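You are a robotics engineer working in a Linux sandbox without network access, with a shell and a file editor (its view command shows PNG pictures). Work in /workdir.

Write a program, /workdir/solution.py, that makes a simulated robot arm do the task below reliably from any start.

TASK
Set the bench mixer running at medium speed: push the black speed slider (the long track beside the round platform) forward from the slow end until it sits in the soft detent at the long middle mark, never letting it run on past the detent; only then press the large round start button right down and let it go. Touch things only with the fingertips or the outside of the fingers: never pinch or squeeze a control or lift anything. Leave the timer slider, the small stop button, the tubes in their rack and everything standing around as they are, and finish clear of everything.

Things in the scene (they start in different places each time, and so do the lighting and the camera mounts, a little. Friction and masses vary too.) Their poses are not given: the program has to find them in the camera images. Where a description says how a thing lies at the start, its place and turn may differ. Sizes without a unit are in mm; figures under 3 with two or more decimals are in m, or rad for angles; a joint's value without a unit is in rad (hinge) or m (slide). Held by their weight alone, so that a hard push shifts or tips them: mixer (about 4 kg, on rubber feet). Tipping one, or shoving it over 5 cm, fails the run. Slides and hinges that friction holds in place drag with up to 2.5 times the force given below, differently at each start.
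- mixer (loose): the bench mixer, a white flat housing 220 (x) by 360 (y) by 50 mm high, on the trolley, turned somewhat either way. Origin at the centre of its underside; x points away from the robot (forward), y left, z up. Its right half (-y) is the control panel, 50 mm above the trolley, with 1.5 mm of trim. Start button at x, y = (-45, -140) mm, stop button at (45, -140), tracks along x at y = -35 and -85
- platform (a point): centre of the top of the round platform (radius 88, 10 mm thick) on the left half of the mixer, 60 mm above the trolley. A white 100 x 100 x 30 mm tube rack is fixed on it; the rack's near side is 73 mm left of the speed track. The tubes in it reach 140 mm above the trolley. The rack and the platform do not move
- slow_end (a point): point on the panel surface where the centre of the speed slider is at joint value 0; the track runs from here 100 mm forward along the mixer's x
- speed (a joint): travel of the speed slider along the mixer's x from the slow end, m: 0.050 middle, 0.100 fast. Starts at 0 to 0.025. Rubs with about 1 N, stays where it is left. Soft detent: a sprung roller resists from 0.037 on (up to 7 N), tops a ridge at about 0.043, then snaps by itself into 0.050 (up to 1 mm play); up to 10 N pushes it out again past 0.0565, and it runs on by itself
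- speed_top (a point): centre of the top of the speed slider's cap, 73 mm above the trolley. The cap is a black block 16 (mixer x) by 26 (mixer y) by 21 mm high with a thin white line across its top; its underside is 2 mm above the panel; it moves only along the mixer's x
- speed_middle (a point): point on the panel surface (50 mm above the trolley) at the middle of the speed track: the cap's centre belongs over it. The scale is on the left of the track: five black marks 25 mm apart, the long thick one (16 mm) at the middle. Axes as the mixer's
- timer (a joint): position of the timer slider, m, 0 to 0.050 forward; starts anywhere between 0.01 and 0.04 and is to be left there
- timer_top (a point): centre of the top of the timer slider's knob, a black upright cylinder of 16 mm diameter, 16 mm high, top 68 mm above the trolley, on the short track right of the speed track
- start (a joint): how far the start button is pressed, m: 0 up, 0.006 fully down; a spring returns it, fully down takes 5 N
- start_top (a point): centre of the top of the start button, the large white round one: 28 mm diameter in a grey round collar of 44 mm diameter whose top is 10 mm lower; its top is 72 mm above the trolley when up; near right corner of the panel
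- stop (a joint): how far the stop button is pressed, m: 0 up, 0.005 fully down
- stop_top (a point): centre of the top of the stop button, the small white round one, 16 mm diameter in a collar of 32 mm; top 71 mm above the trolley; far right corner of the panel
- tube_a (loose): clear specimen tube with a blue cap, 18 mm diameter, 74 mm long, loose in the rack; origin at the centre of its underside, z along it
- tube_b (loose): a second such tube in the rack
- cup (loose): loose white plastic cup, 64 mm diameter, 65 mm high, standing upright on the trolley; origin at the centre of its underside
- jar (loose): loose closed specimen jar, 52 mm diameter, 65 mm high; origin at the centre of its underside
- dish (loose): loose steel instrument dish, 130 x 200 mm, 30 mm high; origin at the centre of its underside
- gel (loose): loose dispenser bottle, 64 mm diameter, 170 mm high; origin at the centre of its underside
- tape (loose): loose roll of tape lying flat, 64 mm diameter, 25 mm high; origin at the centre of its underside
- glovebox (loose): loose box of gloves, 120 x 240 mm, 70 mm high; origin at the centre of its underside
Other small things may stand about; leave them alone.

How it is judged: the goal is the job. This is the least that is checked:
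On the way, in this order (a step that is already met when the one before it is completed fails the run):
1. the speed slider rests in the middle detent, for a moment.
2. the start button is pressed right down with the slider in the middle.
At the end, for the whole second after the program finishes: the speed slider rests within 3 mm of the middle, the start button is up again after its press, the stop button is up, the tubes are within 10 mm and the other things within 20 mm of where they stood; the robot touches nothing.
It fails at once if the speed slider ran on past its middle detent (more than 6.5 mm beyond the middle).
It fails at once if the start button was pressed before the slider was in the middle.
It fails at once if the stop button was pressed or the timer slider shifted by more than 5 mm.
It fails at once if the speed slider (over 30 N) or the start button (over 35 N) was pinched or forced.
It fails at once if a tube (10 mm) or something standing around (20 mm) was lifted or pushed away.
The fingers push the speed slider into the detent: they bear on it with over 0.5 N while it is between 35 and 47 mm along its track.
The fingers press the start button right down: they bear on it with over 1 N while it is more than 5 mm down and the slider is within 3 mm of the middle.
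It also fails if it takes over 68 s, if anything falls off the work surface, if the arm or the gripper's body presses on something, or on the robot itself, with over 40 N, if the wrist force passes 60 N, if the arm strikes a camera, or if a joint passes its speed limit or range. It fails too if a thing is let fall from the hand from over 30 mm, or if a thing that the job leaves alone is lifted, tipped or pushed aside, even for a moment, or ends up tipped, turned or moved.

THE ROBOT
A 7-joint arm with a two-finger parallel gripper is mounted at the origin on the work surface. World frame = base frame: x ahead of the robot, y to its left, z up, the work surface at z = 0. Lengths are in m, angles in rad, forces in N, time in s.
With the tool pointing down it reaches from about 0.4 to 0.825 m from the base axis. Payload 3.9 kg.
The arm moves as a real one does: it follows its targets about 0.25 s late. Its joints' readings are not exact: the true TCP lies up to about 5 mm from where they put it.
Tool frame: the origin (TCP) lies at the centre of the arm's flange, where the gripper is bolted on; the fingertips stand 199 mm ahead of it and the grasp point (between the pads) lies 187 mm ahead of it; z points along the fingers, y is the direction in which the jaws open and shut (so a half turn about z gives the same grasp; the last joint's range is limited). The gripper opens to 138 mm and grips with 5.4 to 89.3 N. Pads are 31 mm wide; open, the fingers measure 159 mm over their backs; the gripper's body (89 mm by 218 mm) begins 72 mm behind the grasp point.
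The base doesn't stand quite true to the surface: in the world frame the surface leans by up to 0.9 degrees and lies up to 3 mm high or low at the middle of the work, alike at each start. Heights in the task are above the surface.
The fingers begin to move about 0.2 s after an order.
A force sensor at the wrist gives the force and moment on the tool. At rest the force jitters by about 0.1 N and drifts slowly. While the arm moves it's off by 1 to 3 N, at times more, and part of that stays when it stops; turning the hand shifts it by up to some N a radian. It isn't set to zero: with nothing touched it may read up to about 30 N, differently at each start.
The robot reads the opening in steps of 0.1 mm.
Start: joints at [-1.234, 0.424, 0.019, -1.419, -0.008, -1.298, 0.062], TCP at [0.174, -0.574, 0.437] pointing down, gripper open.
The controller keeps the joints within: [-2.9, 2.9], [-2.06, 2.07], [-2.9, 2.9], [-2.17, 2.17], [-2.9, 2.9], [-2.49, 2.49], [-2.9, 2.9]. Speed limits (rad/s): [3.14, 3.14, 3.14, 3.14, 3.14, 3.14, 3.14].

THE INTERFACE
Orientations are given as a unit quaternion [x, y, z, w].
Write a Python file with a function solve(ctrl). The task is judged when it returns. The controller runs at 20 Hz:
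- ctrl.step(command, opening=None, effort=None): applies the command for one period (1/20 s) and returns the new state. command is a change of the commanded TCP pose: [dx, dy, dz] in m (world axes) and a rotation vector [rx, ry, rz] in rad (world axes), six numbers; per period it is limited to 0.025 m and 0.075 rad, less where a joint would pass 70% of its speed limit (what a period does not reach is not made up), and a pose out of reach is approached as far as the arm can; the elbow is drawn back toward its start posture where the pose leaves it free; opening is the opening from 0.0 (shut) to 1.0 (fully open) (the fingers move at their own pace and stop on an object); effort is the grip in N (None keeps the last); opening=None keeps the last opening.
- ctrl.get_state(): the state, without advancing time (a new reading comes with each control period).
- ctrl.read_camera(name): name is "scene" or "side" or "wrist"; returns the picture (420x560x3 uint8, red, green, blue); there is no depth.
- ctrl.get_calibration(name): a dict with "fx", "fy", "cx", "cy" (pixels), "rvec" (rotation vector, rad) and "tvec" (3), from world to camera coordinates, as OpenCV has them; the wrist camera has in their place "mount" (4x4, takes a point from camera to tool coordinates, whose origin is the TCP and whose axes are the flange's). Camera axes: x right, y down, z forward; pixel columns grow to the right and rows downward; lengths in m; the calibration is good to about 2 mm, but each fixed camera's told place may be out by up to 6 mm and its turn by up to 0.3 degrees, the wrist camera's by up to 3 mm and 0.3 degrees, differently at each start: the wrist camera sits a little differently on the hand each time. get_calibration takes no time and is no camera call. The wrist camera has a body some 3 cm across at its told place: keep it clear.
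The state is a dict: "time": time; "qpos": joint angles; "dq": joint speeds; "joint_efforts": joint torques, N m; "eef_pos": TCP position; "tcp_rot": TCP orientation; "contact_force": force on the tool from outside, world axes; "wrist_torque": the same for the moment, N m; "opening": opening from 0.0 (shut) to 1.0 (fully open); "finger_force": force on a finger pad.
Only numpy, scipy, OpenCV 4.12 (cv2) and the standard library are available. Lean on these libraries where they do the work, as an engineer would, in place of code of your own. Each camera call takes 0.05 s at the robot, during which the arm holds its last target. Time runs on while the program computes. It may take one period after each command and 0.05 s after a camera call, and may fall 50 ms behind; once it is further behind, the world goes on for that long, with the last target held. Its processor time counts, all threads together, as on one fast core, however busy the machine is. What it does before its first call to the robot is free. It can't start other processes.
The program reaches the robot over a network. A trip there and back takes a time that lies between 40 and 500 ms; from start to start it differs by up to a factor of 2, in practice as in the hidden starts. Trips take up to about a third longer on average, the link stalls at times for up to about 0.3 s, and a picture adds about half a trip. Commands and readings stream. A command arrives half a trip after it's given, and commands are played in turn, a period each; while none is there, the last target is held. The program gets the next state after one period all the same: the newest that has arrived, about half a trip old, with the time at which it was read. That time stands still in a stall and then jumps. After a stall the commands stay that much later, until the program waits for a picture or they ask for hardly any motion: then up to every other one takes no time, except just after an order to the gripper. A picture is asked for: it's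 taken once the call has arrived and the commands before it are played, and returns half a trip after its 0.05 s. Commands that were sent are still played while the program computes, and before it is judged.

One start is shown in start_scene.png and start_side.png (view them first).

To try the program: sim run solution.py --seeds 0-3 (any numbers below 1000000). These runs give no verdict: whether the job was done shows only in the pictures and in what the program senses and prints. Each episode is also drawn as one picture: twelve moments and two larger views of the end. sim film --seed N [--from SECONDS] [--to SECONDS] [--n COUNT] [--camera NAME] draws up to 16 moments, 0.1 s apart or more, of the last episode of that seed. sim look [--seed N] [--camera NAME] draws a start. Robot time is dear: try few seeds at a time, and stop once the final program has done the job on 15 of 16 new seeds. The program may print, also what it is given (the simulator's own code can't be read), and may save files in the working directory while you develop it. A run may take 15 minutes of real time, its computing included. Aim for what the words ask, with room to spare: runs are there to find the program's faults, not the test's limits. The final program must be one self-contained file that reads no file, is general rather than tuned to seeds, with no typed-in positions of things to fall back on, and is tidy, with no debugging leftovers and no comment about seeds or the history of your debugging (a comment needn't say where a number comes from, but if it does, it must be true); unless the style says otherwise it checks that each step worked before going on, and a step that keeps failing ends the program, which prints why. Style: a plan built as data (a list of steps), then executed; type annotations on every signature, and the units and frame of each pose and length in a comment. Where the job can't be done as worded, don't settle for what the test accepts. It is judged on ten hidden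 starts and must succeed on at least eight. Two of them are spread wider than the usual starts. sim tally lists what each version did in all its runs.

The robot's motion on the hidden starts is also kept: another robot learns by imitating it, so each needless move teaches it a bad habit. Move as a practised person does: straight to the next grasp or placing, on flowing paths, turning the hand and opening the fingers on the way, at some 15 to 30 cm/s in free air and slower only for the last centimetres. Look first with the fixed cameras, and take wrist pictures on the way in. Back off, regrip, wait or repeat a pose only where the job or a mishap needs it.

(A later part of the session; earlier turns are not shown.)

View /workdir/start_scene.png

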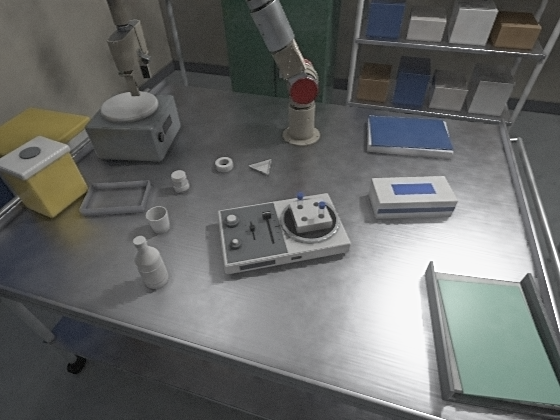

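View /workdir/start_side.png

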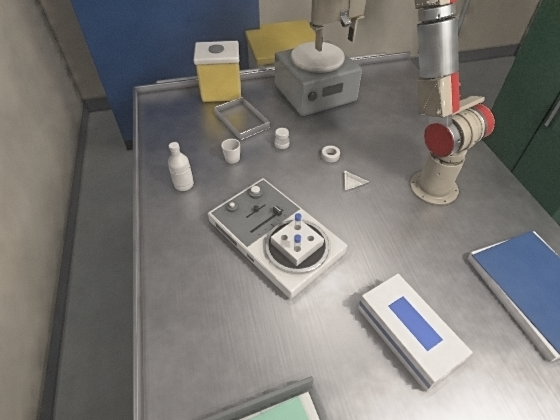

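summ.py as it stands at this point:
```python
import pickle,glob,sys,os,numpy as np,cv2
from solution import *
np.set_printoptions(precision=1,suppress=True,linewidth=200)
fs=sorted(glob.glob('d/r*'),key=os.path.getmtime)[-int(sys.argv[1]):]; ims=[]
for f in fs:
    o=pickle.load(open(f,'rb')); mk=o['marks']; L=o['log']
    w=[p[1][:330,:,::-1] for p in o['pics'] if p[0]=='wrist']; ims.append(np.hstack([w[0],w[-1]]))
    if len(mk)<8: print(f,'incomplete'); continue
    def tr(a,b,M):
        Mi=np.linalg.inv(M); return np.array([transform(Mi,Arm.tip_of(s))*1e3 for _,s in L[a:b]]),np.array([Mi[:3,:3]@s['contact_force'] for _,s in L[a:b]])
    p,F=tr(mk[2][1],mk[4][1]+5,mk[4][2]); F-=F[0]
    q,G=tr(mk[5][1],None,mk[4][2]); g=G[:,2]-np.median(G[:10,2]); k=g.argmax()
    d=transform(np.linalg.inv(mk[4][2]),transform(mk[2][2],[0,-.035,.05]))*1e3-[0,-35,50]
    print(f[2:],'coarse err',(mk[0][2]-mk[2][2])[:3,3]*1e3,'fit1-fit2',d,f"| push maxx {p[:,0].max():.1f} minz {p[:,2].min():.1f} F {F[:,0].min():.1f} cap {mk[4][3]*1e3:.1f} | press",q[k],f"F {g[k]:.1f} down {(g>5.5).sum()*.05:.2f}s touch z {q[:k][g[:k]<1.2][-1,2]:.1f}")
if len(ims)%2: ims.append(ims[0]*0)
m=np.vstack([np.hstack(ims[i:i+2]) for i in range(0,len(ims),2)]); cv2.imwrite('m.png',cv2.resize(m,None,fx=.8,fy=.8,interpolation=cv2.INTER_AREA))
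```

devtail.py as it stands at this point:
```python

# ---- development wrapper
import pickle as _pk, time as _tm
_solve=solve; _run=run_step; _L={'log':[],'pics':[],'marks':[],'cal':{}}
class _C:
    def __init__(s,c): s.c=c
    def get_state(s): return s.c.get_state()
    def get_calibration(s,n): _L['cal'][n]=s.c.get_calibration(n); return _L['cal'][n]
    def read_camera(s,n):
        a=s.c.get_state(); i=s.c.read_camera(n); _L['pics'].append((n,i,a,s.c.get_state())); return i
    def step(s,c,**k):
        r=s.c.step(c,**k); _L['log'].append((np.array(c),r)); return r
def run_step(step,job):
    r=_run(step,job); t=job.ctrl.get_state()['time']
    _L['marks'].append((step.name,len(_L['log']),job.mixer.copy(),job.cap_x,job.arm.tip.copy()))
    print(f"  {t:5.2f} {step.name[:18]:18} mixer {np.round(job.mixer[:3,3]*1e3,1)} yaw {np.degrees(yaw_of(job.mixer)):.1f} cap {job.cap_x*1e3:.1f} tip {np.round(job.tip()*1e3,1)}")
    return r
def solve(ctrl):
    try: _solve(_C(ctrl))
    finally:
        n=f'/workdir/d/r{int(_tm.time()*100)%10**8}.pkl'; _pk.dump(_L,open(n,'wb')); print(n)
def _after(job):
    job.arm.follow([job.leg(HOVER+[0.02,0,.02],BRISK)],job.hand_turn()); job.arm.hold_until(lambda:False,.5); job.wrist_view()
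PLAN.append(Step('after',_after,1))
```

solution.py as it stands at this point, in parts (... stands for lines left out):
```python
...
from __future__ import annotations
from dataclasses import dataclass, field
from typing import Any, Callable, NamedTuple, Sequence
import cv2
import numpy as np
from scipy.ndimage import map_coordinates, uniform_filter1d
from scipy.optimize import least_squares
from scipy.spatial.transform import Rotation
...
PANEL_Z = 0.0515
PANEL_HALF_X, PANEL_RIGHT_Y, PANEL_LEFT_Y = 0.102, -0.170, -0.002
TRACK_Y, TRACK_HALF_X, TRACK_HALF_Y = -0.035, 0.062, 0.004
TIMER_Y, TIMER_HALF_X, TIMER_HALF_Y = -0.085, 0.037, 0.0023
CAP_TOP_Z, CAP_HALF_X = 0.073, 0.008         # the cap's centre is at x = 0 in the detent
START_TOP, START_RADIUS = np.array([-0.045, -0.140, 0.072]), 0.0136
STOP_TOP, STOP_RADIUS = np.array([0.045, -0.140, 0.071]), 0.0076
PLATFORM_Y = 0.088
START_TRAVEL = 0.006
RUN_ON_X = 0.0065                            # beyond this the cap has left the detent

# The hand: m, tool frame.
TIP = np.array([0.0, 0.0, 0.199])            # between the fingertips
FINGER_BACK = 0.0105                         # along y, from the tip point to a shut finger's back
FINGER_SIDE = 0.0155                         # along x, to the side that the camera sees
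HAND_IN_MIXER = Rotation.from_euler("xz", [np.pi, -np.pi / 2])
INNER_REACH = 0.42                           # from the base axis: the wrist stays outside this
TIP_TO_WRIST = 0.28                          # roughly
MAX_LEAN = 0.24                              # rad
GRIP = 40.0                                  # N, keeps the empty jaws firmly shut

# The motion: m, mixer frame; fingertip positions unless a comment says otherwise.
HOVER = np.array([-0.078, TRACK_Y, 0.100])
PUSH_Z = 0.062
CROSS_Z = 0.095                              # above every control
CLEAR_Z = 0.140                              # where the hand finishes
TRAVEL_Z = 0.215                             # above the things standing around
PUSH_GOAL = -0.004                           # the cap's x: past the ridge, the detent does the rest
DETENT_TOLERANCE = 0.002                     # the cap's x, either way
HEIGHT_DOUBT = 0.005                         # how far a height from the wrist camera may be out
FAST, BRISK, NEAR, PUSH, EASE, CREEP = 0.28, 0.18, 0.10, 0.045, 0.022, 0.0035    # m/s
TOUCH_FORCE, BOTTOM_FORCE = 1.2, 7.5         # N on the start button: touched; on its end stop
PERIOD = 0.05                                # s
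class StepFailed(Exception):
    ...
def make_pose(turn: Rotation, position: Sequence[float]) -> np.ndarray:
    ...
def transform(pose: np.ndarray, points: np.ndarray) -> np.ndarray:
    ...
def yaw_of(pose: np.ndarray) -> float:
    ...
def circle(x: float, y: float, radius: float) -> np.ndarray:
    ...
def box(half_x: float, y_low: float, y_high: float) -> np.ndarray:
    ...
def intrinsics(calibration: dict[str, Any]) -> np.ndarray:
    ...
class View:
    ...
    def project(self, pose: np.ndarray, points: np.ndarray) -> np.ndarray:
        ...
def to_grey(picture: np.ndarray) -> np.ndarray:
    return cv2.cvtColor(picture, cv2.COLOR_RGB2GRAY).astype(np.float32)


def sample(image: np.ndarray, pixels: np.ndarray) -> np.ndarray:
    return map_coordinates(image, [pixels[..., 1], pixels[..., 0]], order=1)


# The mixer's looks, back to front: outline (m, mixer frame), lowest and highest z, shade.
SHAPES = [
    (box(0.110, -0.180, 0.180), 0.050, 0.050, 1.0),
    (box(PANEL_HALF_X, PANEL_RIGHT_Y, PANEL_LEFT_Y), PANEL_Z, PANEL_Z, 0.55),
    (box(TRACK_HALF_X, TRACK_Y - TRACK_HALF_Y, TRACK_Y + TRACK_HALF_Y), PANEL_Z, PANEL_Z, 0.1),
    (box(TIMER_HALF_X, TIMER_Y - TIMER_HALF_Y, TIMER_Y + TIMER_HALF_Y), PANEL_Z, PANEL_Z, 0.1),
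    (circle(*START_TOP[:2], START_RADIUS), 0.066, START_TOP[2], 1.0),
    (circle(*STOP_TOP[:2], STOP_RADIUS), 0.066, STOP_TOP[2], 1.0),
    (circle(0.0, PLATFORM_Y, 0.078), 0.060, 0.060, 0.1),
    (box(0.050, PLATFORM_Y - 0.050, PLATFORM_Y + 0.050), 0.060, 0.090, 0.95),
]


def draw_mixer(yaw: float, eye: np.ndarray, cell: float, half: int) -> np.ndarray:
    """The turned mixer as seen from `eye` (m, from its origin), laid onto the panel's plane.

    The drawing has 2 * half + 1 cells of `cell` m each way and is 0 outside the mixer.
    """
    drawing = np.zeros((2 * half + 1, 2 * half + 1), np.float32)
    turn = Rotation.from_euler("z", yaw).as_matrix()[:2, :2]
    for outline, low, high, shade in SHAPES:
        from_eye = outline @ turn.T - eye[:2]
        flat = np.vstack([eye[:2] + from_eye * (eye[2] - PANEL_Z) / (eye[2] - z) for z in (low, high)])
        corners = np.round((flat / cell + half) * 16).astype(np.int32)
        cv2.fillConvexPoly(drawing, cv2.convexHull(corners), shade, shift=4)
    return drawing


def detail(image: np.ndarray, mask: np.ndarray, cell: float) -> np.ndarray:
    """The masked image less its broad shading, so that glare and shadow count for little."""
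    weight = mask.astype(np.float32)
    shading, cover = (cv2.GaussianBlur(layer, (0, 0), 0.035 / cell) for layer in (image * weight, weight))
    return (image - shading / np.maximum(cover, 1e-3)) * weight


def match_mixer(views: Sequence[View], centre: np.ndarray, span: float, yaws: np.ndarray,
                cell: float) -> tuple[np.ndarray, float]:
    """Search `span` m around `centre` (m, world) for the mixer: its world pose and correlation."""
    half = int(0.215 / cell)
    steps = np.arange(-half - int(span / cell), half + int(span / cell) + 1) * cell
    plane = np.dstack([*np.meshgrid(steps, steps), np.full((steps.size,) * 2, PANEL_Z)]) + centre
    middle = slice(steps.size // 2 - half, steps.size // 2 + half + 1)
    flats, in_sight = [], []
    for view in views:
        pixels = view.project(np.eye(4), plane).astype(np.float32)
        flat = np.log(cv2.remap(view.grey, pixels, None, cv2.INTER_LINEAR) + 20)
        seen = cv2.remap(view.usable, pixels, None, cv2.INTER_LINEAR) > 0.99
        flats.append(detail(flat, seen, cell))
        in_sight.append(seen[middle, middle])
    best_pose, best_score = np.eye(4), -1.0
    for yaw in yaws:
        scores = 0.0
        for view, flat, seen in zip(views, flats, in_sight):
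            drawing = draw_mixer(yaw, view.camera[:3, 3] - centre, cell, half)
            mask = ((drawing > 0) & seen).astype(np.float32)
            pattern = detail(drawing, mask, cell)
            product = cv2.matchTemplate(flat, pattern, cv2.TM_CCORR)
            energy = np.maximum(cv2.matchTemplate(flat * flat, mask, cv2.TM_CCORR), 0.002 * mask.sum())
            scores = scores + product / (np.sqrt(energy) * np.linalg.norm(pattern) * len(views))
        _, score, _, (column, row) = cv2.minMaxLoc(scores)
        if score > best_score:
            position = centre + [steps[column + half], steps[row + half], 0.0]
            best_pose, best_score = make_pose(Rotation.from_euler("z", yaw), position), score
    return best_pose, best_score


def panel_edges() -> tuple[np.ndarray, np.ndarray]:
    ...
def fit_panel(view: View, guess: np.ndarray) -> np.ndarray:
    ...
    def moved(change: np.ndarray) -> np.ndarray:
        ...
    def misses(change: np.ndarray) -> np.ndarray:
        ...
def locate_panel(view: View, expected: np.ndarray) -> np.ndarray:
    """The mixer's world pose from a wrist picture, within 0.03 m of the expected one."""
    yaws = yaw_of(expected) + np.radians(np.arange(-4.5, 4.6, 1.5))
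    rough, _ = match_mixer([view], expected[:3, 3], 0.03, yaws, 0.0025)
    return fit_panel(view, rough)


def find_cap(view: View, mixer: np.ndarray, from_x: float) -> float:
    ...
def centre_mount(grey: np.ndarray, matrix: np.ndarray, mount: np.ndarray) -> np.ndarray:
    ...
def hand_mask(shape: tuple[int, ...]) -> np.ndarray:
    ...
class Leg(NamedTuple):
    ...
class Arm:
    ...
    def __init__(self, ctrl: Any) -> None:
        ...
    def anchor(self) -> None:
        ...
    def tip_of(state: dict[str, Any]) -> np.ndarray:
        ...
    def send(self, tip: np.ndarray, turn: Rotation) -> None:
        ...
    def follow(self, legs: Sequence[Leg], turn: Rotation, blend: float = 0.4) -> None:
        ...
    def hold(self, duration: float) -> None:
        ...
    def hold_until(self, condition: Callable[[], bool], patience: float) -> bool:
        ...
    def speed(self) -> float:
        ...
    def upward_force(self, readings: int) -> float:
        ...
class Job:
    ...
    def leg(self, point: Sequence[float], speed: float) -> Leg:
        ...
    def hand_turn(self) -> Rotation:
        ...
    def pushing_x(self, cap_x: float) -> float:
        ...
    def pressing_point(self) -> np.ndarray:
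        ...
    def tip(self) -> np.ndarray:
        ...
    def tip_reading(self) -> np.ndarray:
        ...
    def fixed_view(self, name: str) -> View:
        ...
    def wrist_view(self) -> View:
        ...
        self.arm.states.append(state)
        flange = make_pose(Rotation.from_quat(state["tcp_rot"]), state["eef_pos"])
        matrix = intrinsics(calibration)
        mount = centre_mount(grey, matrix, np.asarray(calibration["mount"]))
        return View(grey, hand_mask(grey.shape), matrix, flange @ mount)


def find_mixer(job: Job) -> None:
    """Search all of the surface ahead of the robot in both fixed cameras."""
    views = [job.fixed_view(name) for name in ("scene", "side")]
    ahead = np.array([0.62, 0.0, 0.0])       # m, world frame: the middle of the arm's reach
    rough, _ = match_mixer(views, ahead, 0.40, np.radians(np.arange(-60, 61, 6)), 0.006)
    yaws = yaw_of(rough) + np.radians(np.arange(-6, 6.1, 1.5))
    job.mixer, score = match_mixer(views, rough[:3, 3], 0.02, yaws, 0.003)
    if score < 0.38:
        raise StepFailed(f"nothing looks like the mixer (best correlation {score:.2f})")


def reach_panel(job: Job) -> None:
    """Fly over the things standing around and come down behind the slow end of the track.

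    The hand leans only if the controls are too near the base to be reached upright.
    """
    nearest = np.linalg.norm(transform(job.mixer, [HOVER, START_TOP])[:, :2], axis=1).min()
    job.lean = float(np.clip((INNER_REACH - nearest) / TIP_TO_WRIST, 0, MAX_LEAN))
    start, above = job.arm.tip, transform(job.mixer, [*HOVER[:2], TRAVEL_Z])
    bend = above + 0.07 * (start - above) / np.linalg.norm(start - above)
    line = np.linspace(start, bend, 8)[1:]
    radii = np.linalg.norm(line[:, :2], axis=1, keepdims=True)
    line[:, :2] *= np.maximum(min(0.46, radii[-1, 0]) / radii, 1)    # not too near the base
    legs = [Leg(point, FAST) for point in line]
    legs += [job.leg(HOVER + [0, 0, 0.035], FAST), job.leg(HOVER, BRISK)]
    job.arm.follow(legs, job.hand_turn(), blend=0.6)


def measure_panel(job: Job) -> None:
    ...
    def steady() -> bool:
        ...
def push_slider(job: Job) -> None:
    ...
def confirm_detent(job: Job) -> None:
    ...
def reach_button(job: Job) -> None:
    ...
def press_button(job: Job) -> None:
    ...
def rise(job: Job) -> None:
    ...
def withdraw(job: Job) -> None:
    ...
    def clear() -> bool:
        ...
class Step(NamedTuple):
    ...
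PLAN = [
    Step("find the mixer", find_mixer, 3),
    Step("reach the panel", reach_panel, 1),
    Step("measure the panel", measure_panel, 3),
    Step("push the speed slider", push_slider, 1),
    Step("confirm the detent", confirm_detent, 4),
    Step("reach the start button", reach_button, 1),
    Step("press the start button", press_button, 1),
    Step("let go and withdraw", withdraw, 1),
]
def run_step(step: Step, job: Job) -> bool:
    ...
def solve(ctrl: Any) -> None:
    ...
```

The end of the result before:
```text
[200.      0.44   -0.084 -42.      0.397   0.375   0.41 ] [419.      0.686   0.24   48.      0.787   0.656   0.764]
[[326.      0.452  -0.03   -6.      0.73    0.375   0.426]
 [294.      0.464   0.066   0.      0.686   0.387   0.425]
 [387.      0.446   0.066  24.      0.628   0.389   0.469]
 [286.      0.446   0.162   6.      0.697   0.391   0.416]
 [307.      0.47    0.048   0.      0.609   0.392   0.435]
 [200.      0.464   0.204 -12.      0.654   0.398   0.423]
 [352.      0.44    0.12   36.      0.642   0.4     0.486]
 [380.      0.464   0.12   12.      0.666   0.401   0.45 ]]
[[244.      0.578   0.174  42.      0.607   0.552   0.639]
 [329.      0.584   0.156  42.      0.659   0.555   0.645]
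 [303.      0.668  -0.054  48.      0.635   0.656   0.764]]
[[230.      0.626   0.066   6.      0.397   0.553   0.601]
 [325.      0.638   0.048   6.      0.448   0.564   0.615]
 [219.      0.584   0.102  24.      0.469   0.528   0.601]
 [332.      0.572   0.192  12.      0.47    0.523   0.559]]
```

```bash
cd /workdir; sed -i 's/{job.cap_x\*1e3:.1f}/{job.cap_x*1e3:.1f} lean {job.lean:.2f}/' devtail.py; cat solution.py devtail.py > dev.py; sed -i 's/^MAX_LEAN = 0.24 /MAX_LEAN = 0.24 /' dev.py; sim run dev.py --seeds 326,387,303,230 | grep -v -e 'reach the' -e 'drawn' -e 'push the speed sli ' -e after -e 'let go' -e 'find the'; sed 's/^INNER_REACH = 0.42/INNER_REACH = 0.60/' dev.py > dev2.py;  sim run dev2.py --seeds 294 | grep -v -e 'reach the' -e 'drawn' -e 'push the speed sli ' -e after -e 'let go' -e 'find the'; python3 summ.py 5; python3 marg.py 5 2>/dev/null; python3 -c "
import pickle,glob,os,numpy as np
for f in sorted(glob.glob('d/r*'),key=os.path.getmtime)[-5:]:
    q=np.array([s['qpos'] for _,s in pickle.load(open(f,'rb'))['log']]); print(q.min(0).round(2),q.max(0).round(2))"
```

View /workdir/m.png

```text
seed 326: ran (16.48 s, 0.23 s of it while the program computed)
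  peaks (forces smoothed over 0.04 s; joint_speed as a share of its limit): {'wrist_N': 15.06, 'joint_speed': 0.27}
  printed:
       5.22 measure the panel  mixer [483.2   5.2  -0.8] yaw -2.5 cap -43.0 lean 0.06 tip [-83.8 -39.8 105.5]
       8.38 confirm the detent mixer [483.2   5.2  -0.8] yaw -2.5 cap 0.6 lean 0.06 tip [-23.2 -35.   62. ]
      12.08 press the start bu mixer [483.2   5.2  -0.8] yaw -2.5 cap 0.6 lean 0.06 tip [ -46.3 -140.    62.7]
    Done: the mixer is set to medium speed and started.
    /workdir/d/r22446017.pkl
seed 387: ran (14.87 s, 0.07 s of it while the program computed)
  peaks (forces smoothed over 0.04 s; joint_speed as a share of its limit): {'wrist_N': 12.97, 'joint_speed': 0.22}
  printed:
       4.89 measure the panel  mixer [458.1  61.1  -4.1] yaw 24.3 cap -36.6 lean 0.08 tip [-83.7 -34.9 109.9]
       7.67 confirm the detent mixer [458.1  61.1  -4.1] yaw 24.3 cap 0.4 lean 0.08 tip [-23.4 -35.   62. ]
      10.72 press the start bu mixer [458.1  61.1  -4.1] yaw 24.3 cap 0.4 lean 0.08 tip [ -46.7 -140.    66. ]
    Done: the mixer is set to medium speed and started.
    /workdir/d/r22445775.pkl
seed 303: ran (16.34 s, 0.23 s of it while the program computed)
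  peaks (forces smoothed over 0.04 s; joint_speed as a share of its limit): {'wrist_N': 17.29, 'joint_speed': 0.35}
  printed:
       5.31 measure the panel  mixer [538.5 -42.8  -3.1] yaw -42.8 cap -35.4 lean 0.00 tip [-82.1 -42.2 107. ]
       8.39 confirm the detent mixer [538.5 -42.8  -3.1] yaw -42.8 cap 0.9 lean 0.00 tip [-22.5 -35.   62. ]
      11.93 press the start bu mixer [538.5 -42.8  -3.1] yaw -42.8 cap 0.9 lean 0.00 tip [ -45.  -140.    64.2]
    Done: the mixer is set to medium speed and started.
    /workdir/d/r22446005.pkl
seed 230: ran (15.43 s, 0.21 s of it while the program computed)
  peaks (forces smoothed over 0.04 s; joint_speed as a share of its limit): {'wrist_N': 11.95, 'joint_speed': 0.22}
  printed:
       5.31 measure the panel  mixer [624.   69.7  -2. ] yaw 11.5 cap -31.6 lean 0.00 tip [-86.  -28.7 106.9]
       7.99 confirm the detent mixer [624.   69.7  -2. ] yaw 11.5 cap 0.8 lean 0.00 tip [-22.5 -35.   62. ]
      11.33 press the start bu mixer [624.   69.7  -2. ] yaw 11.5 cap 0.8 lean 0.00 tip [ -45.  -140.    63.3]
    Done: the mixer is set to medium speed and started.
    /workdir/d/r22445880.pkl
4 run
seed 294: ran (16.06 s, 0.26 s of it while the program computed)
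  peaks (forces smoothed over 0.04 s; joint_speed as a share of its limit): {'wrist_N': 15.62, 'joint_speed': 0.27}
  printed:
       5.49 measure the panel  mixer [477.5  86.2  -3.2] yaw -3.0 cap -47.2 lean 0.24 tip [-87.1 -38.9 108.6]
       8.82 confirm the detent mixer [477.5  86.2  -3.2] yaw -3.0 cap 0.1 lean 0.24 tip [-25.5 -35.   62. ]
      11.72 press the start bu mixer [477.5  86.2  -3.2] yaw -3.0 cap 0.1 lean 0.24 tip [ -50.2 -140.    69.6]
    Done: the mixer is set to medium speed and started.
    /workdir/d/r22448634.pkl
1 run
r22445775.pkl coarse err [-3.1 -1.1  4.1] fit1-fit2 [0. 0. 0.] | push maxx -20.7 minz 62.1 F -4.1 cap 0.4 | press [ -44.3 -141.1   68.5] F 13.5 down 0.80s touch z 75.0
r22445880.pkl coarse err [-4.   2.3  2. ] fit1-fit2 [-0. -0. -0.] | push maxx -19.4 minz 61.8 F -3.6 cap 0.8 | press [ -44.  -142.2   66. ] F 12.3 down 0.80s touch z 72.3
r22446005.pkl coarse err [ 0.5 -2.2  3.1] fit1-fit2 [0. 0. 0.] | push maxx -18.6 minz 63.1 F -6.4 cap 0.9 | press [ -42.1 -137.6   67.8] F 17.9 down 0.85s touch z 74.5
r22446017.pkl coarse err [-1.2 -5.2  0.8] fit1-fit2 [-0.  0.  0.] | push maxx -19.9 minz 62.1 F -5.3 cap 0.6 | press [ -44.8 -141.2   65.6] F 15.2 down 0.90s touch z 72.1
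r22448634.pkl coarse err [-4.5 -5.2  3.2] fit1-fit2 [ 0. -0.  0.] | push maxx -23.5 minz 61.9 F -4.9 cap 0.1 | press [ -48.9 -139.6   72.1] F 14.6 down 0.85s touch z 79.4
r22445775.pkl | dy 1.4 ag 0.93 cap -36.6 rdg 1.09/0.09 T 5.0 | dy 1.3 ag 0.88 cap   0.4 rdg 1.14/0.12 tip [-20.1 -34.4  62.7] | dy 1.2 ag 0.92 cap   0.6 rdg 1.06/0.29 tip [-55.7 -33.5 120.6]
r22445880.pkl | dy 0.5 ag 0.83 cap -31.6 rdg 0.79/0.03 T 7.0 | dy 0.5 ag 0.83 cap   0.8 rdg 0.77/0.02 tip [-22.1 -38.8  62.8] | dy 0.4 ag 0.92 cap   0.9 rdg 0.76/0.02 tip [-56.6 -42.3 120.8]
r22446005.pkl | dy -1.9 ag 0.92 cap -35.4 rdg 0.69/0.02 T 13.3 | dy -2.3 ag 0.84 cap   0.9 rdg 0.64/0.02 tip [-19.4 -36.4  62.5] | dy -1.8 ag 0.95 cap   0.7 rdg 0.71/0.02 tip [-54.  -37.5 121.2]
r22446017.pkl | dy -2.4 ag 0.91 cap -43.0 rdg 0.76/0.02 T -12.5 | dy -2.4 ag 0.87 cap   0.6 rdg 0.83/0.03 tip [-19.7 -33.9  63.7] | dy -2.3 ag 0.89 cap   0.6 rdg 0.74/0.03 tip [-54.7 -35.2 122.2]
r22448634.pkl | dy -1.7 ag 0.96 cap -47.2 rdg 1.18/0.09 T -5.0 | dy -1.4 ag 0.77 cap   0.1 rdg 1.10/0.39 tip [-22.4 -33.   62.7] | dy -1.3 ag 0.88 cap   0.2 rdg 1.19/0.14 tip [-54.9 -34.1 121.6]
[-1.24  0.   -0.06 -2.11 -0.1  -1.29  0.07] [ 0.15  0.44  0.31 -1.42 -0.01 -0.8   1.35]
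[-1.24  0.14  0.01 -1.83 -0.11 -1.29  0.07] [ 0.09  0.6   0.24 -1.42  0.   -0.89  1.59]
[-1.24  0.1  -0.1  -2.08 -0.05 -1.29  0.07] [ 0.05  0.44  0.19 -1.42  0.05 -0.73  2.39]
[-1.24  0.03 -0.08 -2.1  -0.06 -1.29  0.07] [ 0.04  0.43  0.25 -1.42  0.03 -0.79  1.69]
[-1.24  0.06 -0.05 -1.98 -0.08 -1.31  0.07] [ 0.16  0.49  0.28 -1.42  0.05 -1.    1.84]
```

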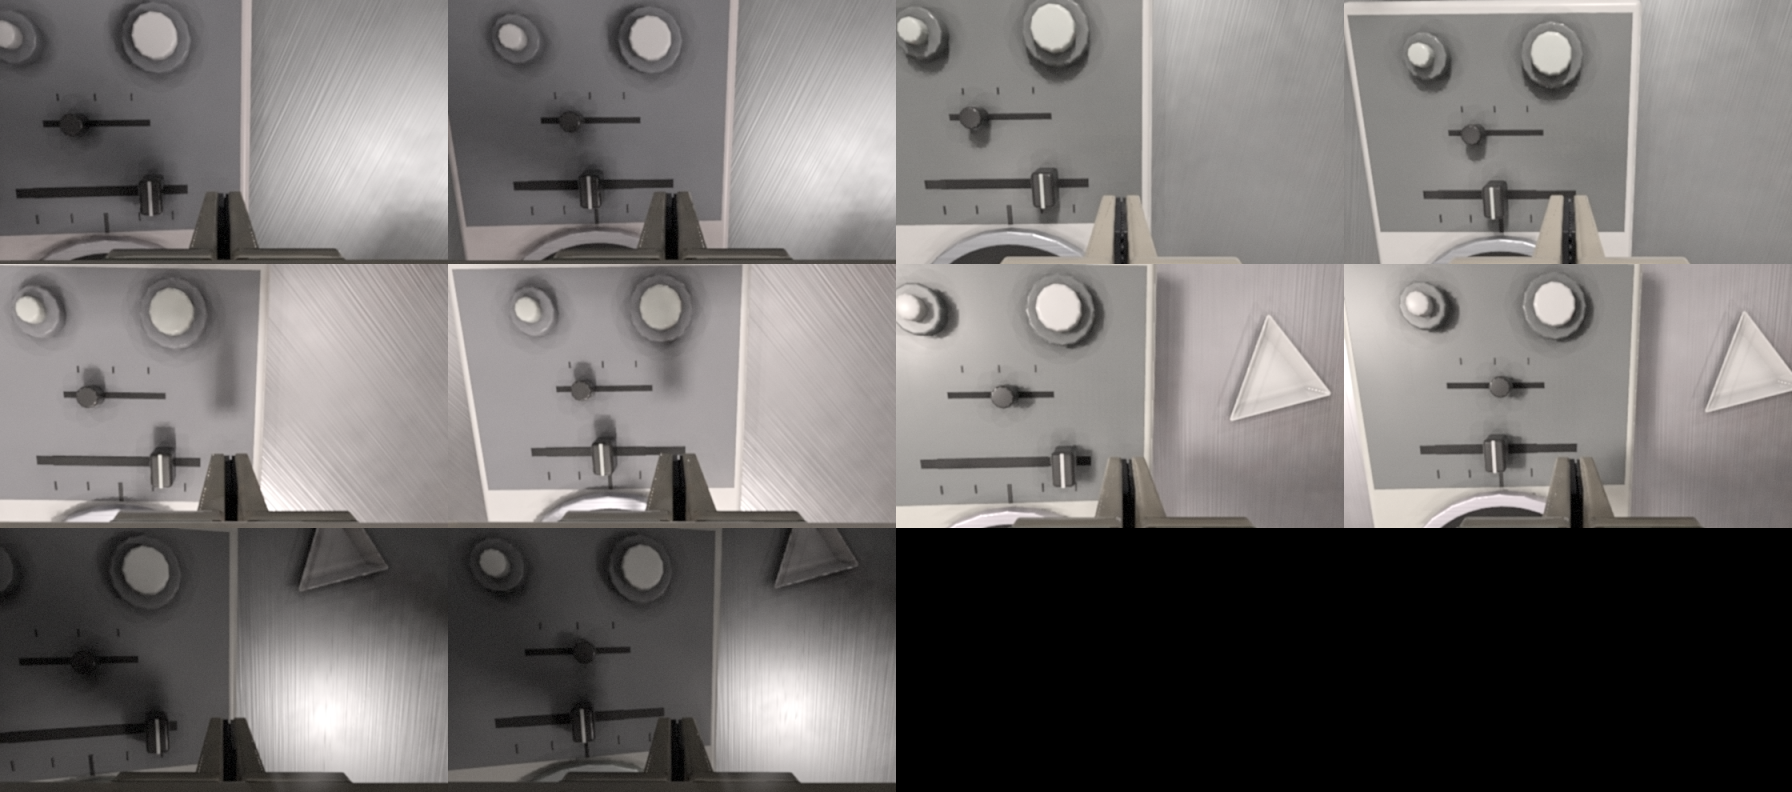

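```bash
cd /workdir; for s in 244 329 352 303; do for c in scene side; do f=$(sim look --seed $s --camera $c | awk '{print $2}'); mv $f lk/${s}_$c.png; done; done
cat > alias.py <<'E'
import pickle,glob,os,numpy as np,cv2
import solution as S
from solution import *
np.set_printoptions(precision=2,suppress=True,linewidth=220)
runs=[pickle.load(open(f,'rb')) for f in sorted(glob.glob('d/r*'),key=os.path.getmtime)]
def views(o):
    return [View(g:=to_grey(p[1]),np.ones_like(g),intrinsics(c:=o['cal'][p[0]]),np.linalg.inv(make_pose(Rotation.from_rotvec(c['rvec']),c['tvec']))) for p in o['pics'][:2]]
base=list(S.SHAPES)
for name,sh,pan in (('now',.1,.55),('soft',.55,.55),('soft2',.6,.4),('soft3',.75,.45)):
    S.SHAPES[:]=base; S.SHAPES[6]=base[6][:3]+(sh,); S.SHAPES[1]=base[1][:3]+(pan,); R=[]
    for o in runs:
        V=views(o); M=o['marks'][2][2]; y=yaw_of(M); c=np.array([.62,0,0]); Y=np.radians(np.arange(-138,139,6))
        a,s1=match_mixer(V,c,.4,Y[abs(Y-y)<.2],.006); b,s2=match_mixer(V,c,.4,Y[abs(Y-y)>.5],.006)
        _,f1=match_mixer(V,a[:3,3],.02,yaw_of(a)+np.radians(np.arange(-6,6.1,1.5)),.003); _,f2=match_mixer(V,b[:3,3],.02,yaw_of(b)+np.radians(np.arange(-6,6.1,1.5)),.003)
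        R.append((s1,s2,f1,f2))
    R=np.array(R); print(name,'\n true',R[:,0],'\n margin',R[:,0]-R[:,1],'\n fine',R[:,2],'\n fine margin',R[:,2]-R[:,3])
cv2.imwrite('m.png',np.vstack([np.hstack([cv2.imread(f'lk/{s}_{c}.png')[100:340,120:420] for s in (244,329,352,303)]) for c in('scene','side')]))
E
python3 alias.py
```

View /workdir/m.png

```text
now 
 true [0.6  0.46 0.58 0.63 0.56 0.53 0.58 0.55 0.55 0.65 0.63 0.59 0.57 0.5  0.64 0.69 0.58] 
 margin [0.07 0.08 0.02 0.08 0.06 0.01 0.15 0.1  0.08 0.08 0.06 0.05 0.09 0.05 0.04 0.08 0.08] 
 fine [0.72 0.57 0.64 0.77 0.67 0.58 0.63 0.65 0.68 0.75 0.76 0.69 0.64 0.53 0.69 0.76 0.66] 
 fine margin [0.09 0.11 0.05 0.12 0.15 0.06 0.11 0.12 0.11 0.1  0.14 0.08 0.1  0.02 0.07 0.1  0.08]
soft 
 true [0.51 0.41 0.48 0.55 0.49 0.45 0.51 0.49 0.49 0.53 0.53 0.5  0.5  0.43 0.55 0.59 0.51] 
 margin [0.13 0.14 0.06 0.15 0.16 0.09 0.21 0.18 0.15 0.12 0.12 0.1  0.15 0.1  0.12 0.15 0.15] 
 fine [0.63 0.51 0.55 0.7  0.61 0.51 0.56 0.59 0.6  0.66 0.68 0.6  0.57 0.46 0.6  0.65 0.58] 
 fine margin [0.16 0.18 0.11 0.22 0.22 0.15 0.18 0.22 0.2  0.19 0.25 0.16 0.18 0.09 0.15 0.17 0.16]
soft2 
 true [0.44 0.37 0.41 0.48 0.43 0.4  0.47 0.44 0.43 0.44 0.45 0.42 0.44 0.39 0.49 0.51 0.43] 
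 margin [0.13 0.15 0.06 0.16 0.16 0.12 0.2  0.18 0.16 0.1  0.13 0.09 0.16 0.12 0.15 0.15 0.14] 
 fine [0.55 0.46 0.48 0.63 0.55 0.46 0.5  0.53 0.54 0.58 0.62 0.53 0.51 0.41 0.54 0.58 0.51] 
 fine margin [0.17 0.19 0.13 0.25 0.28 0.2  0.17 0.23 0.21 0.2  0.29 0.18 0.19 0.12 0.21 0.19 0.17]
soft3 
 true [0.38 0.33 0.35 0.42 0.39 0.34 0.41 0.39 0.37 0.38 0.41 0.36 0.39 0.33 0.42 0.43 0.37] 
 margin [0.05 0.1  0.02 0.14 0.11 0.06 0.11 0.13 0.11 0.14 0.17 0.05 0.11 0.06 0.16 0.17 0.1 ] 
 fine [0.47 0.4  0.41 0.55 0.49 0.39 0.43 0.48 0.46 0.5  0.55 0.46 0.45 0.35 0.47 0.49 0.44] 
 fine margin [ 0.05  0.17 -0.01  0.25  0.16  0.13  0.1   0.16  0.16  0.23  0.22  0.04  0.13  0.04  0.23  0.21  0.16]
```

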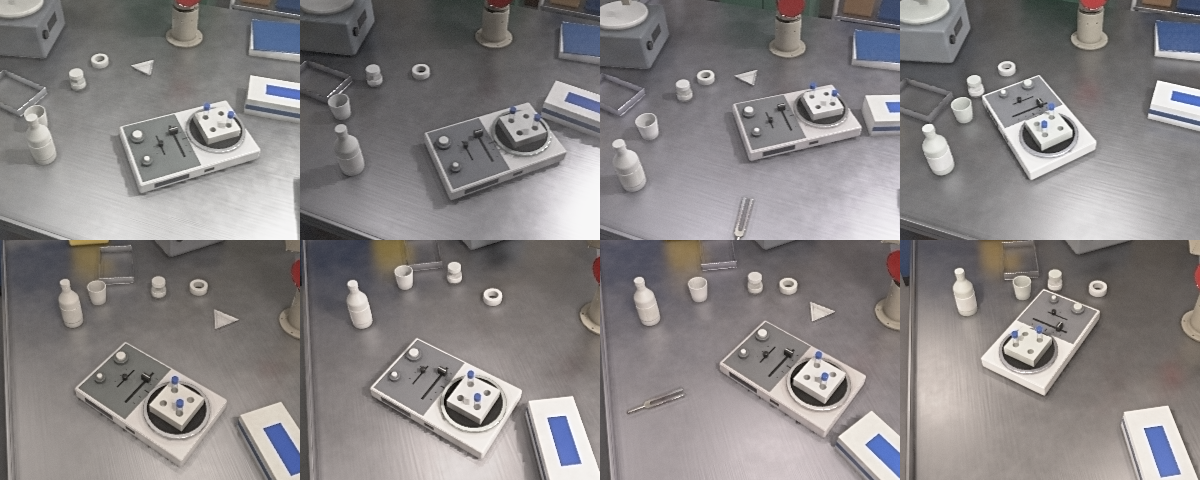

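```bash
cd /workdir; python3 - <<'E'
s=open('solution.py').read()
def rep(a,b):
    global s
    assert s.count(a)==1,a
    s=s.replace(a,b)
def between(a,b,new):
    global s
    i,j=s.index(a),s.index(b); s=s[:i]+new+s[j:]
between("# The mixer's looks","def draw_mixer",'''class Shape(NamedTuple):
    outline: np.ndarray                      # x and y: m, mixer frame
    low: float                               # z: m, mixer frame
    high: float                              # z: m, mixer frame
    shade: float                             # up to 1 for white; 0 leaves the area out of a match


BODY = [
    Shape(box(0.110, -0.180, 0.180), 0.050, 0.050, 1.0),
    Shape(box(PANEL_HALF_X, PANEL_RIGHT_Y, PANEL_LEFT_Y), PANEL_Z, PANEL_Z, 0.55),
    Shape(box(TRACK_HALF_X, TRACK_Y - TRACK_HALF_Y, TRACK_Y + TRACK_HALF_Y), PANEL_Z, PANEL_Z, 0.1),
    Shape(box(TIMER_HALF_X, TIMER_Y - TIMER_HALF_Y, TIMER_Y + TIMER_HALF_Y), PANEL_Z, PANEL_Z, 0.1),
    Shape(circle(*START_TOP[:2], START_RADIUS), 0.066, START_TOP[2], 1.0),
    Shape(circle(*STOP_TOP[:2], STOP_RADIUS), 0.066, STOP_TOP[2], 1.0),
]
WITH_PLATFORM = BODY + [Shape(circle(0.0, PLATFORM_Y, 0.078), 0.060, 0.060, 0.3),
                        Shape(box(0.050, PLATFORM_Y - 0.050, PLATFORM_Y + 0.050), 0.060, 0.090, 0.95)]
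WITHOUT_PLATFORM = BODY + [Shape(circle(0.0, PLATFORM_Y, 0.090), 0.050, 0.062, 0.0)]


''')
rep("def draw_mixer(yaw: float,","def draw_mixer(shapes: Sequence[Shape], yaw: float,")
rep("shade in SHAPES:","shade in shapes:")
rep('''def match_mixer(views: Sequence[View], centre: np.ndarray, span: float, yaws: np.ndarray,
                cell: float)''','''def match_mixer(views: Sequence[View], shapes: Sequence[Shape], centre: np.ndarray, span: float,
                yaws: np.ndarray, cell: float)''')
rep("draw_mixer(yaw, view","draw_mixer(shapes, yaw, view")
rep("match_mixer([view], expected","match_mixer([view], WITHOUT_PLATFORM, expected")
between('def find_mixer','def reach_panel','''def find_mixer(job: Job) -> None:
    """Search all of the surface ahead of the robot in both fixed cameras.

    The platform stands out most, but looks alike every quarter turn: the panel decides.
    """
    views = [job.fixed_view(name) for name in ("scene", "side")]
    ahead = np.array([0.62, 0.0, 0.0])       # m, world frame: the middle of the arm's reach
    rough, _ = match_mixer(views, WITH_PLATFORM, ahead, 0.36, np.radians(np.arange(-72, 73, 6)), 0.006)
    platform = transform(rough, [0, PLATFORM_Y, 0])          # m, world frame
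    matches = []
    for yaw in yaw_of(rough) + np.radians([-90, 0, 90]):
        if abs(yaw) < np.radians(85):
            centre = platform - Rotation.from_euler("z", yaw).apply([0, PLATFORM_Y, 0])
            yaws = yaw + np.radians(np.arange(-7.5, 7.6, 1.5))
            matches.append(match_mixer(views, WITHOUT_PLATFORM, centre, 0.025, yaws, 0.003))
    job.mixer, score = max(matches, key=lambda match: match[1])
    if score < 0.3:
        raise StepFailed(f"nothing looks like the mixer (best correlation {score:.2f})")


''')
open('solution.py','w').write(s)
E
cat > alias.py <<'E'
import pickle,glob,os,time,numpy as np,cv2
import solution as S
from solution import *
np.set_printoptions(precision=2,suppress=True,linewidth=220)
runs=[pickle.load(open(f,'rb')) for f in sorted(glob.glob('d/r*'),key=os.path.getmtime)]
rec=[];mm=S.match_mixer
def spy(*a):
    r=mm(*a); rec.append(round(r[1],2)); return r
S.match_mixer=spy
class C:
    def __init__(s,o): s.o=o
    def read_camera(s,n): return [p[1] for p in s.o['pics'] if p[0]==n][0]
    def get_calibration(s,n): return s.o['cal'][n]
for o in runs:
    rec.clear(); j=Job(C(o),None); t=time.process_time(); find_mixer(j); M=o['marks'][2][2]
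    print(rec,(transform(j.mixer,HOVER)-transform(M,HOVER))*1e3,round(np.degrees(yaw_of(j.mixer)-yaw_of(M)),1),round(time.process_time()-t,2))
out=[];res=[]
for f in sorted(glob.glob('lk/*')):
    n=f.split('_')[1][:-4]; c=runs[0]['cal'][n]; rv=np.mean([k['cal'][n]['rvec'] for k in runs],0); tv=np.mean([k['cal'][n]['tvec'] for k in runs],0)
    im=cv2.imread(f); g=to_grey(im[...,::-1].copy()); v=View(g,np.ones_like(g),intrinsics(c),np.linalg.inv(make_pose(Rotation.from_rotvec(rv),tv)))
    j=Job(None,None); j.fixed_view=lambda n:v; rec.clear()
    try: find_mixer(j)
    except StepFailed: print('low',f,rec)
    r=sorted(rec[1:]+[0])[::-1]; res.append(r[:2]); b=j.mixer
    u=v.project(b,np.array([0,0,.05])); cv2.polylines(im,[v.project(b,np.c_[box(.11,-.18,.18),[.05]*4]).astype(np.int32)],True,(0,0,255)); out.append(cv2.getRectSubPix(im,(170,150),(float(u[0]),float(u[1]))))
res=np.array(res); print('single view: best min',res[:,0].min(),'alias max',res[:,1].max(),'margin min',(res[:,0]-res[:,1]).min())
cv2.imwrite('m.png',np.vstack([np.hstack(out[i:i+11]) for i in range(0,88,11)]))
E
python3 alias.py; python3 marg.py 17 2>/dev/null | cut -c1-120
```

View /workdir/m.png

```text
[0.58, 0.49, 0.27] [-1.65 -1.37  4.39] 1.4 0.22
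[0.44, 0.08, 0.45] [-6.98 -8.49  0.69] 0.5 0.22
[0.55, 0.19, 0.43] [-0.08  8.11  0.77] -0.9 0.22
[0.61, 0.61, 0.14] [-2.72  2.97  1.58] 0.7 0.23
[0.54, 0.54, 0.16] [-0.92  0.99  0.42] -0.3 0.23
[0.51, 0.38, 0.19] [-7.56  5.39  1.28] 1.0 0.22
[0.56, 0.08, 0.47] [-0.52 -6.86 -0.23] -0.7 0.22
[0.53, 0.06, 0.5] [-6.   -9.47  2.71] 0.1 0.22
[0.53, 0.09, 0.51] [-5.76  7.94  3.34] 0.8 0.21
[0.62, 0.21, 0.6] [-2.72  3.56  1.59] 0.8 0.23
[0.61, 0.59, 0.2] [-0.03 -3.24  1.34] -0.5 0.21
[0.57, 0.53, 0.26] [-1.03 -3.35  2.19] 0.6 0.23
[0.55, 0.11, 0.49] [-2.22 -2.2   3.89] -0.3 0.22
[0.49, 0.09, 0.3] [-7.43  0.96  1.01] 0.5 0.19
[0.62, 0.44, 0.26] [-0.54 -2.26  2.32] -0.7 0.22
[0.67, 0.53] [ 0.84 -3.2  -0.2 ] -0.5 0.13
[0.56, 0.46] [-5.78 -4.24  2.45] -0.0 0.11
single view: best min 0.4 alias max 0.34 margin min 0.07
r22344607.pkl | dy -1.9 ag 0.83 cap -42.2 rdg 0.99/0.14 T -11.0 | dy -2.0 ag 0.83 cap   0.6 rdg 0.99/0.05 tip [-20.7 -34
r22359515.pkl | dy -0.1 ag 0.93 cap -31.8 rdg 1.03/0.15 T 11.3 | dy -0.2 ag 0.88 cap   0.5 rdg 0.94/0.01 tip [-20.6 -34.
r22359595.pkl | dy -1.9 ag 0.85 cap -25.4 rdg 0.87/0.05 T -11.2 | dy -2.2 ag 0.93 cap  -0.4 rdg 0.74/0.01 tip [-20.3 -33
r22359634.pkl | dy -0.3 ag 0.88 cap -50.0 rdg 0.71/0.16 T 3.0 | dy 0.3 ag 0.85 cap   0.7 rdg 0.74/0.23 tip [-18.  -41.4 
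r22359641.pkl | dy -1.3 ag 0.89 cap -42.8 rdg 1.02/0.21 T 12.0 | dy -1.3 ag 0.87 cap  -0.2 rdg 1.01/0.02 tip [-20.7 -32.
r22380671.pkl | dy 0.0 ag 0.91 cap -34.2 rdg 0.90/0.13 T -3.5 | dy 0.0 ag 0.85 cap   0.7 rdg 0.69/0.06 tip [-18.4 -38.6 
r22380714.pkl | dy -1.2 ag 0.92 cap -27.2 rdg 1.05/0.08 T 6.5 | dy -1.1 ag 0.89 cap   0.7 rdg 0.99/0.02 tip [-20.4 -34.5
r22380753.pkl | dy 0.3 ag 0.83 cap -24.6 rdg 1.04/0.14 T 15.3 | dy 0.6 ag 0.89 cap   1.3 rdg 0.91/0.01 tip [-17.6 -34.1 
r22380796.pkl | dy -2.9 ag 0.92 cap -25.4 rdg 1.09/0.07 T -5.7 | dy -2.8 ag 0.84 cap  -0.3 rdg 0.86/0.06 tip [-20.6 -37.
r22381976.pkl | dy 2.3 ag 0.82 cap -36.0 rdg 0.69/0.17 T 5.5 | dy 2.3 ag 0.86 cap   1.1 rdg 0.73/0.26 tip [-18.6 -32.8  
r22382027.pkl | dy 0.4 ag 0.93 cap -27.8 rdg 0.68/0.02 T -6.5 | dy 0.2 ag 0.80 cap  -0.8 rdg 0.54/0.01 tip [-19.5 -35.9 
r22389652.pkl | dy 0.6 ag 0.91 cap -44.4 rdg 0.92/0.10 T 7.3 | dy 0.4 ag 0.89 cap -13.8 rdg 0.97/0.10 tip [-32.5 -33.1  
r22445775.pkl | dy 1.4 ag 0.93 cap -36.6 rdg 1.09/0.09 T 5.0 | dy 1.3 ag 0.88 cap   0.4 rdg 1.14/0.12 tip [-20.1 -34.4  
r22445880.pkl | dy 0.5 ag 0.83 cap -31.6 rdg 0.79/0.03 T 7.0 | dy 0.5 ag 0.83 cap   0.8 rdg 0.77/0.02 tip [-22.1 -38.8  
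r22446005.pkl | dy -1.9 ag 0.92 cap -35.4 rdg 0.69/0.02 T 13.3 | dy -2.3 ag 0.84 cap   0.9 rdg 0.64/0.02 tip [-19.4 -36.
r22446017.pkl | dy -2.4 ag 0.91 cap -43.0 rdg 0.76/0.02 T -12.5 | dy -2.4 ag 0.87 cap   0.6 rdg 0.83/0.03 tip [-19.7 -33
r22448634.pkl | dy -1.7 ag 0.96 cap -47.2 rdg 1.18/0.09 T -5.0 | dy -1.4 ag 0.77 cap   0.1 rdg 1.10/0.39 tip [-22.4 -33.
```

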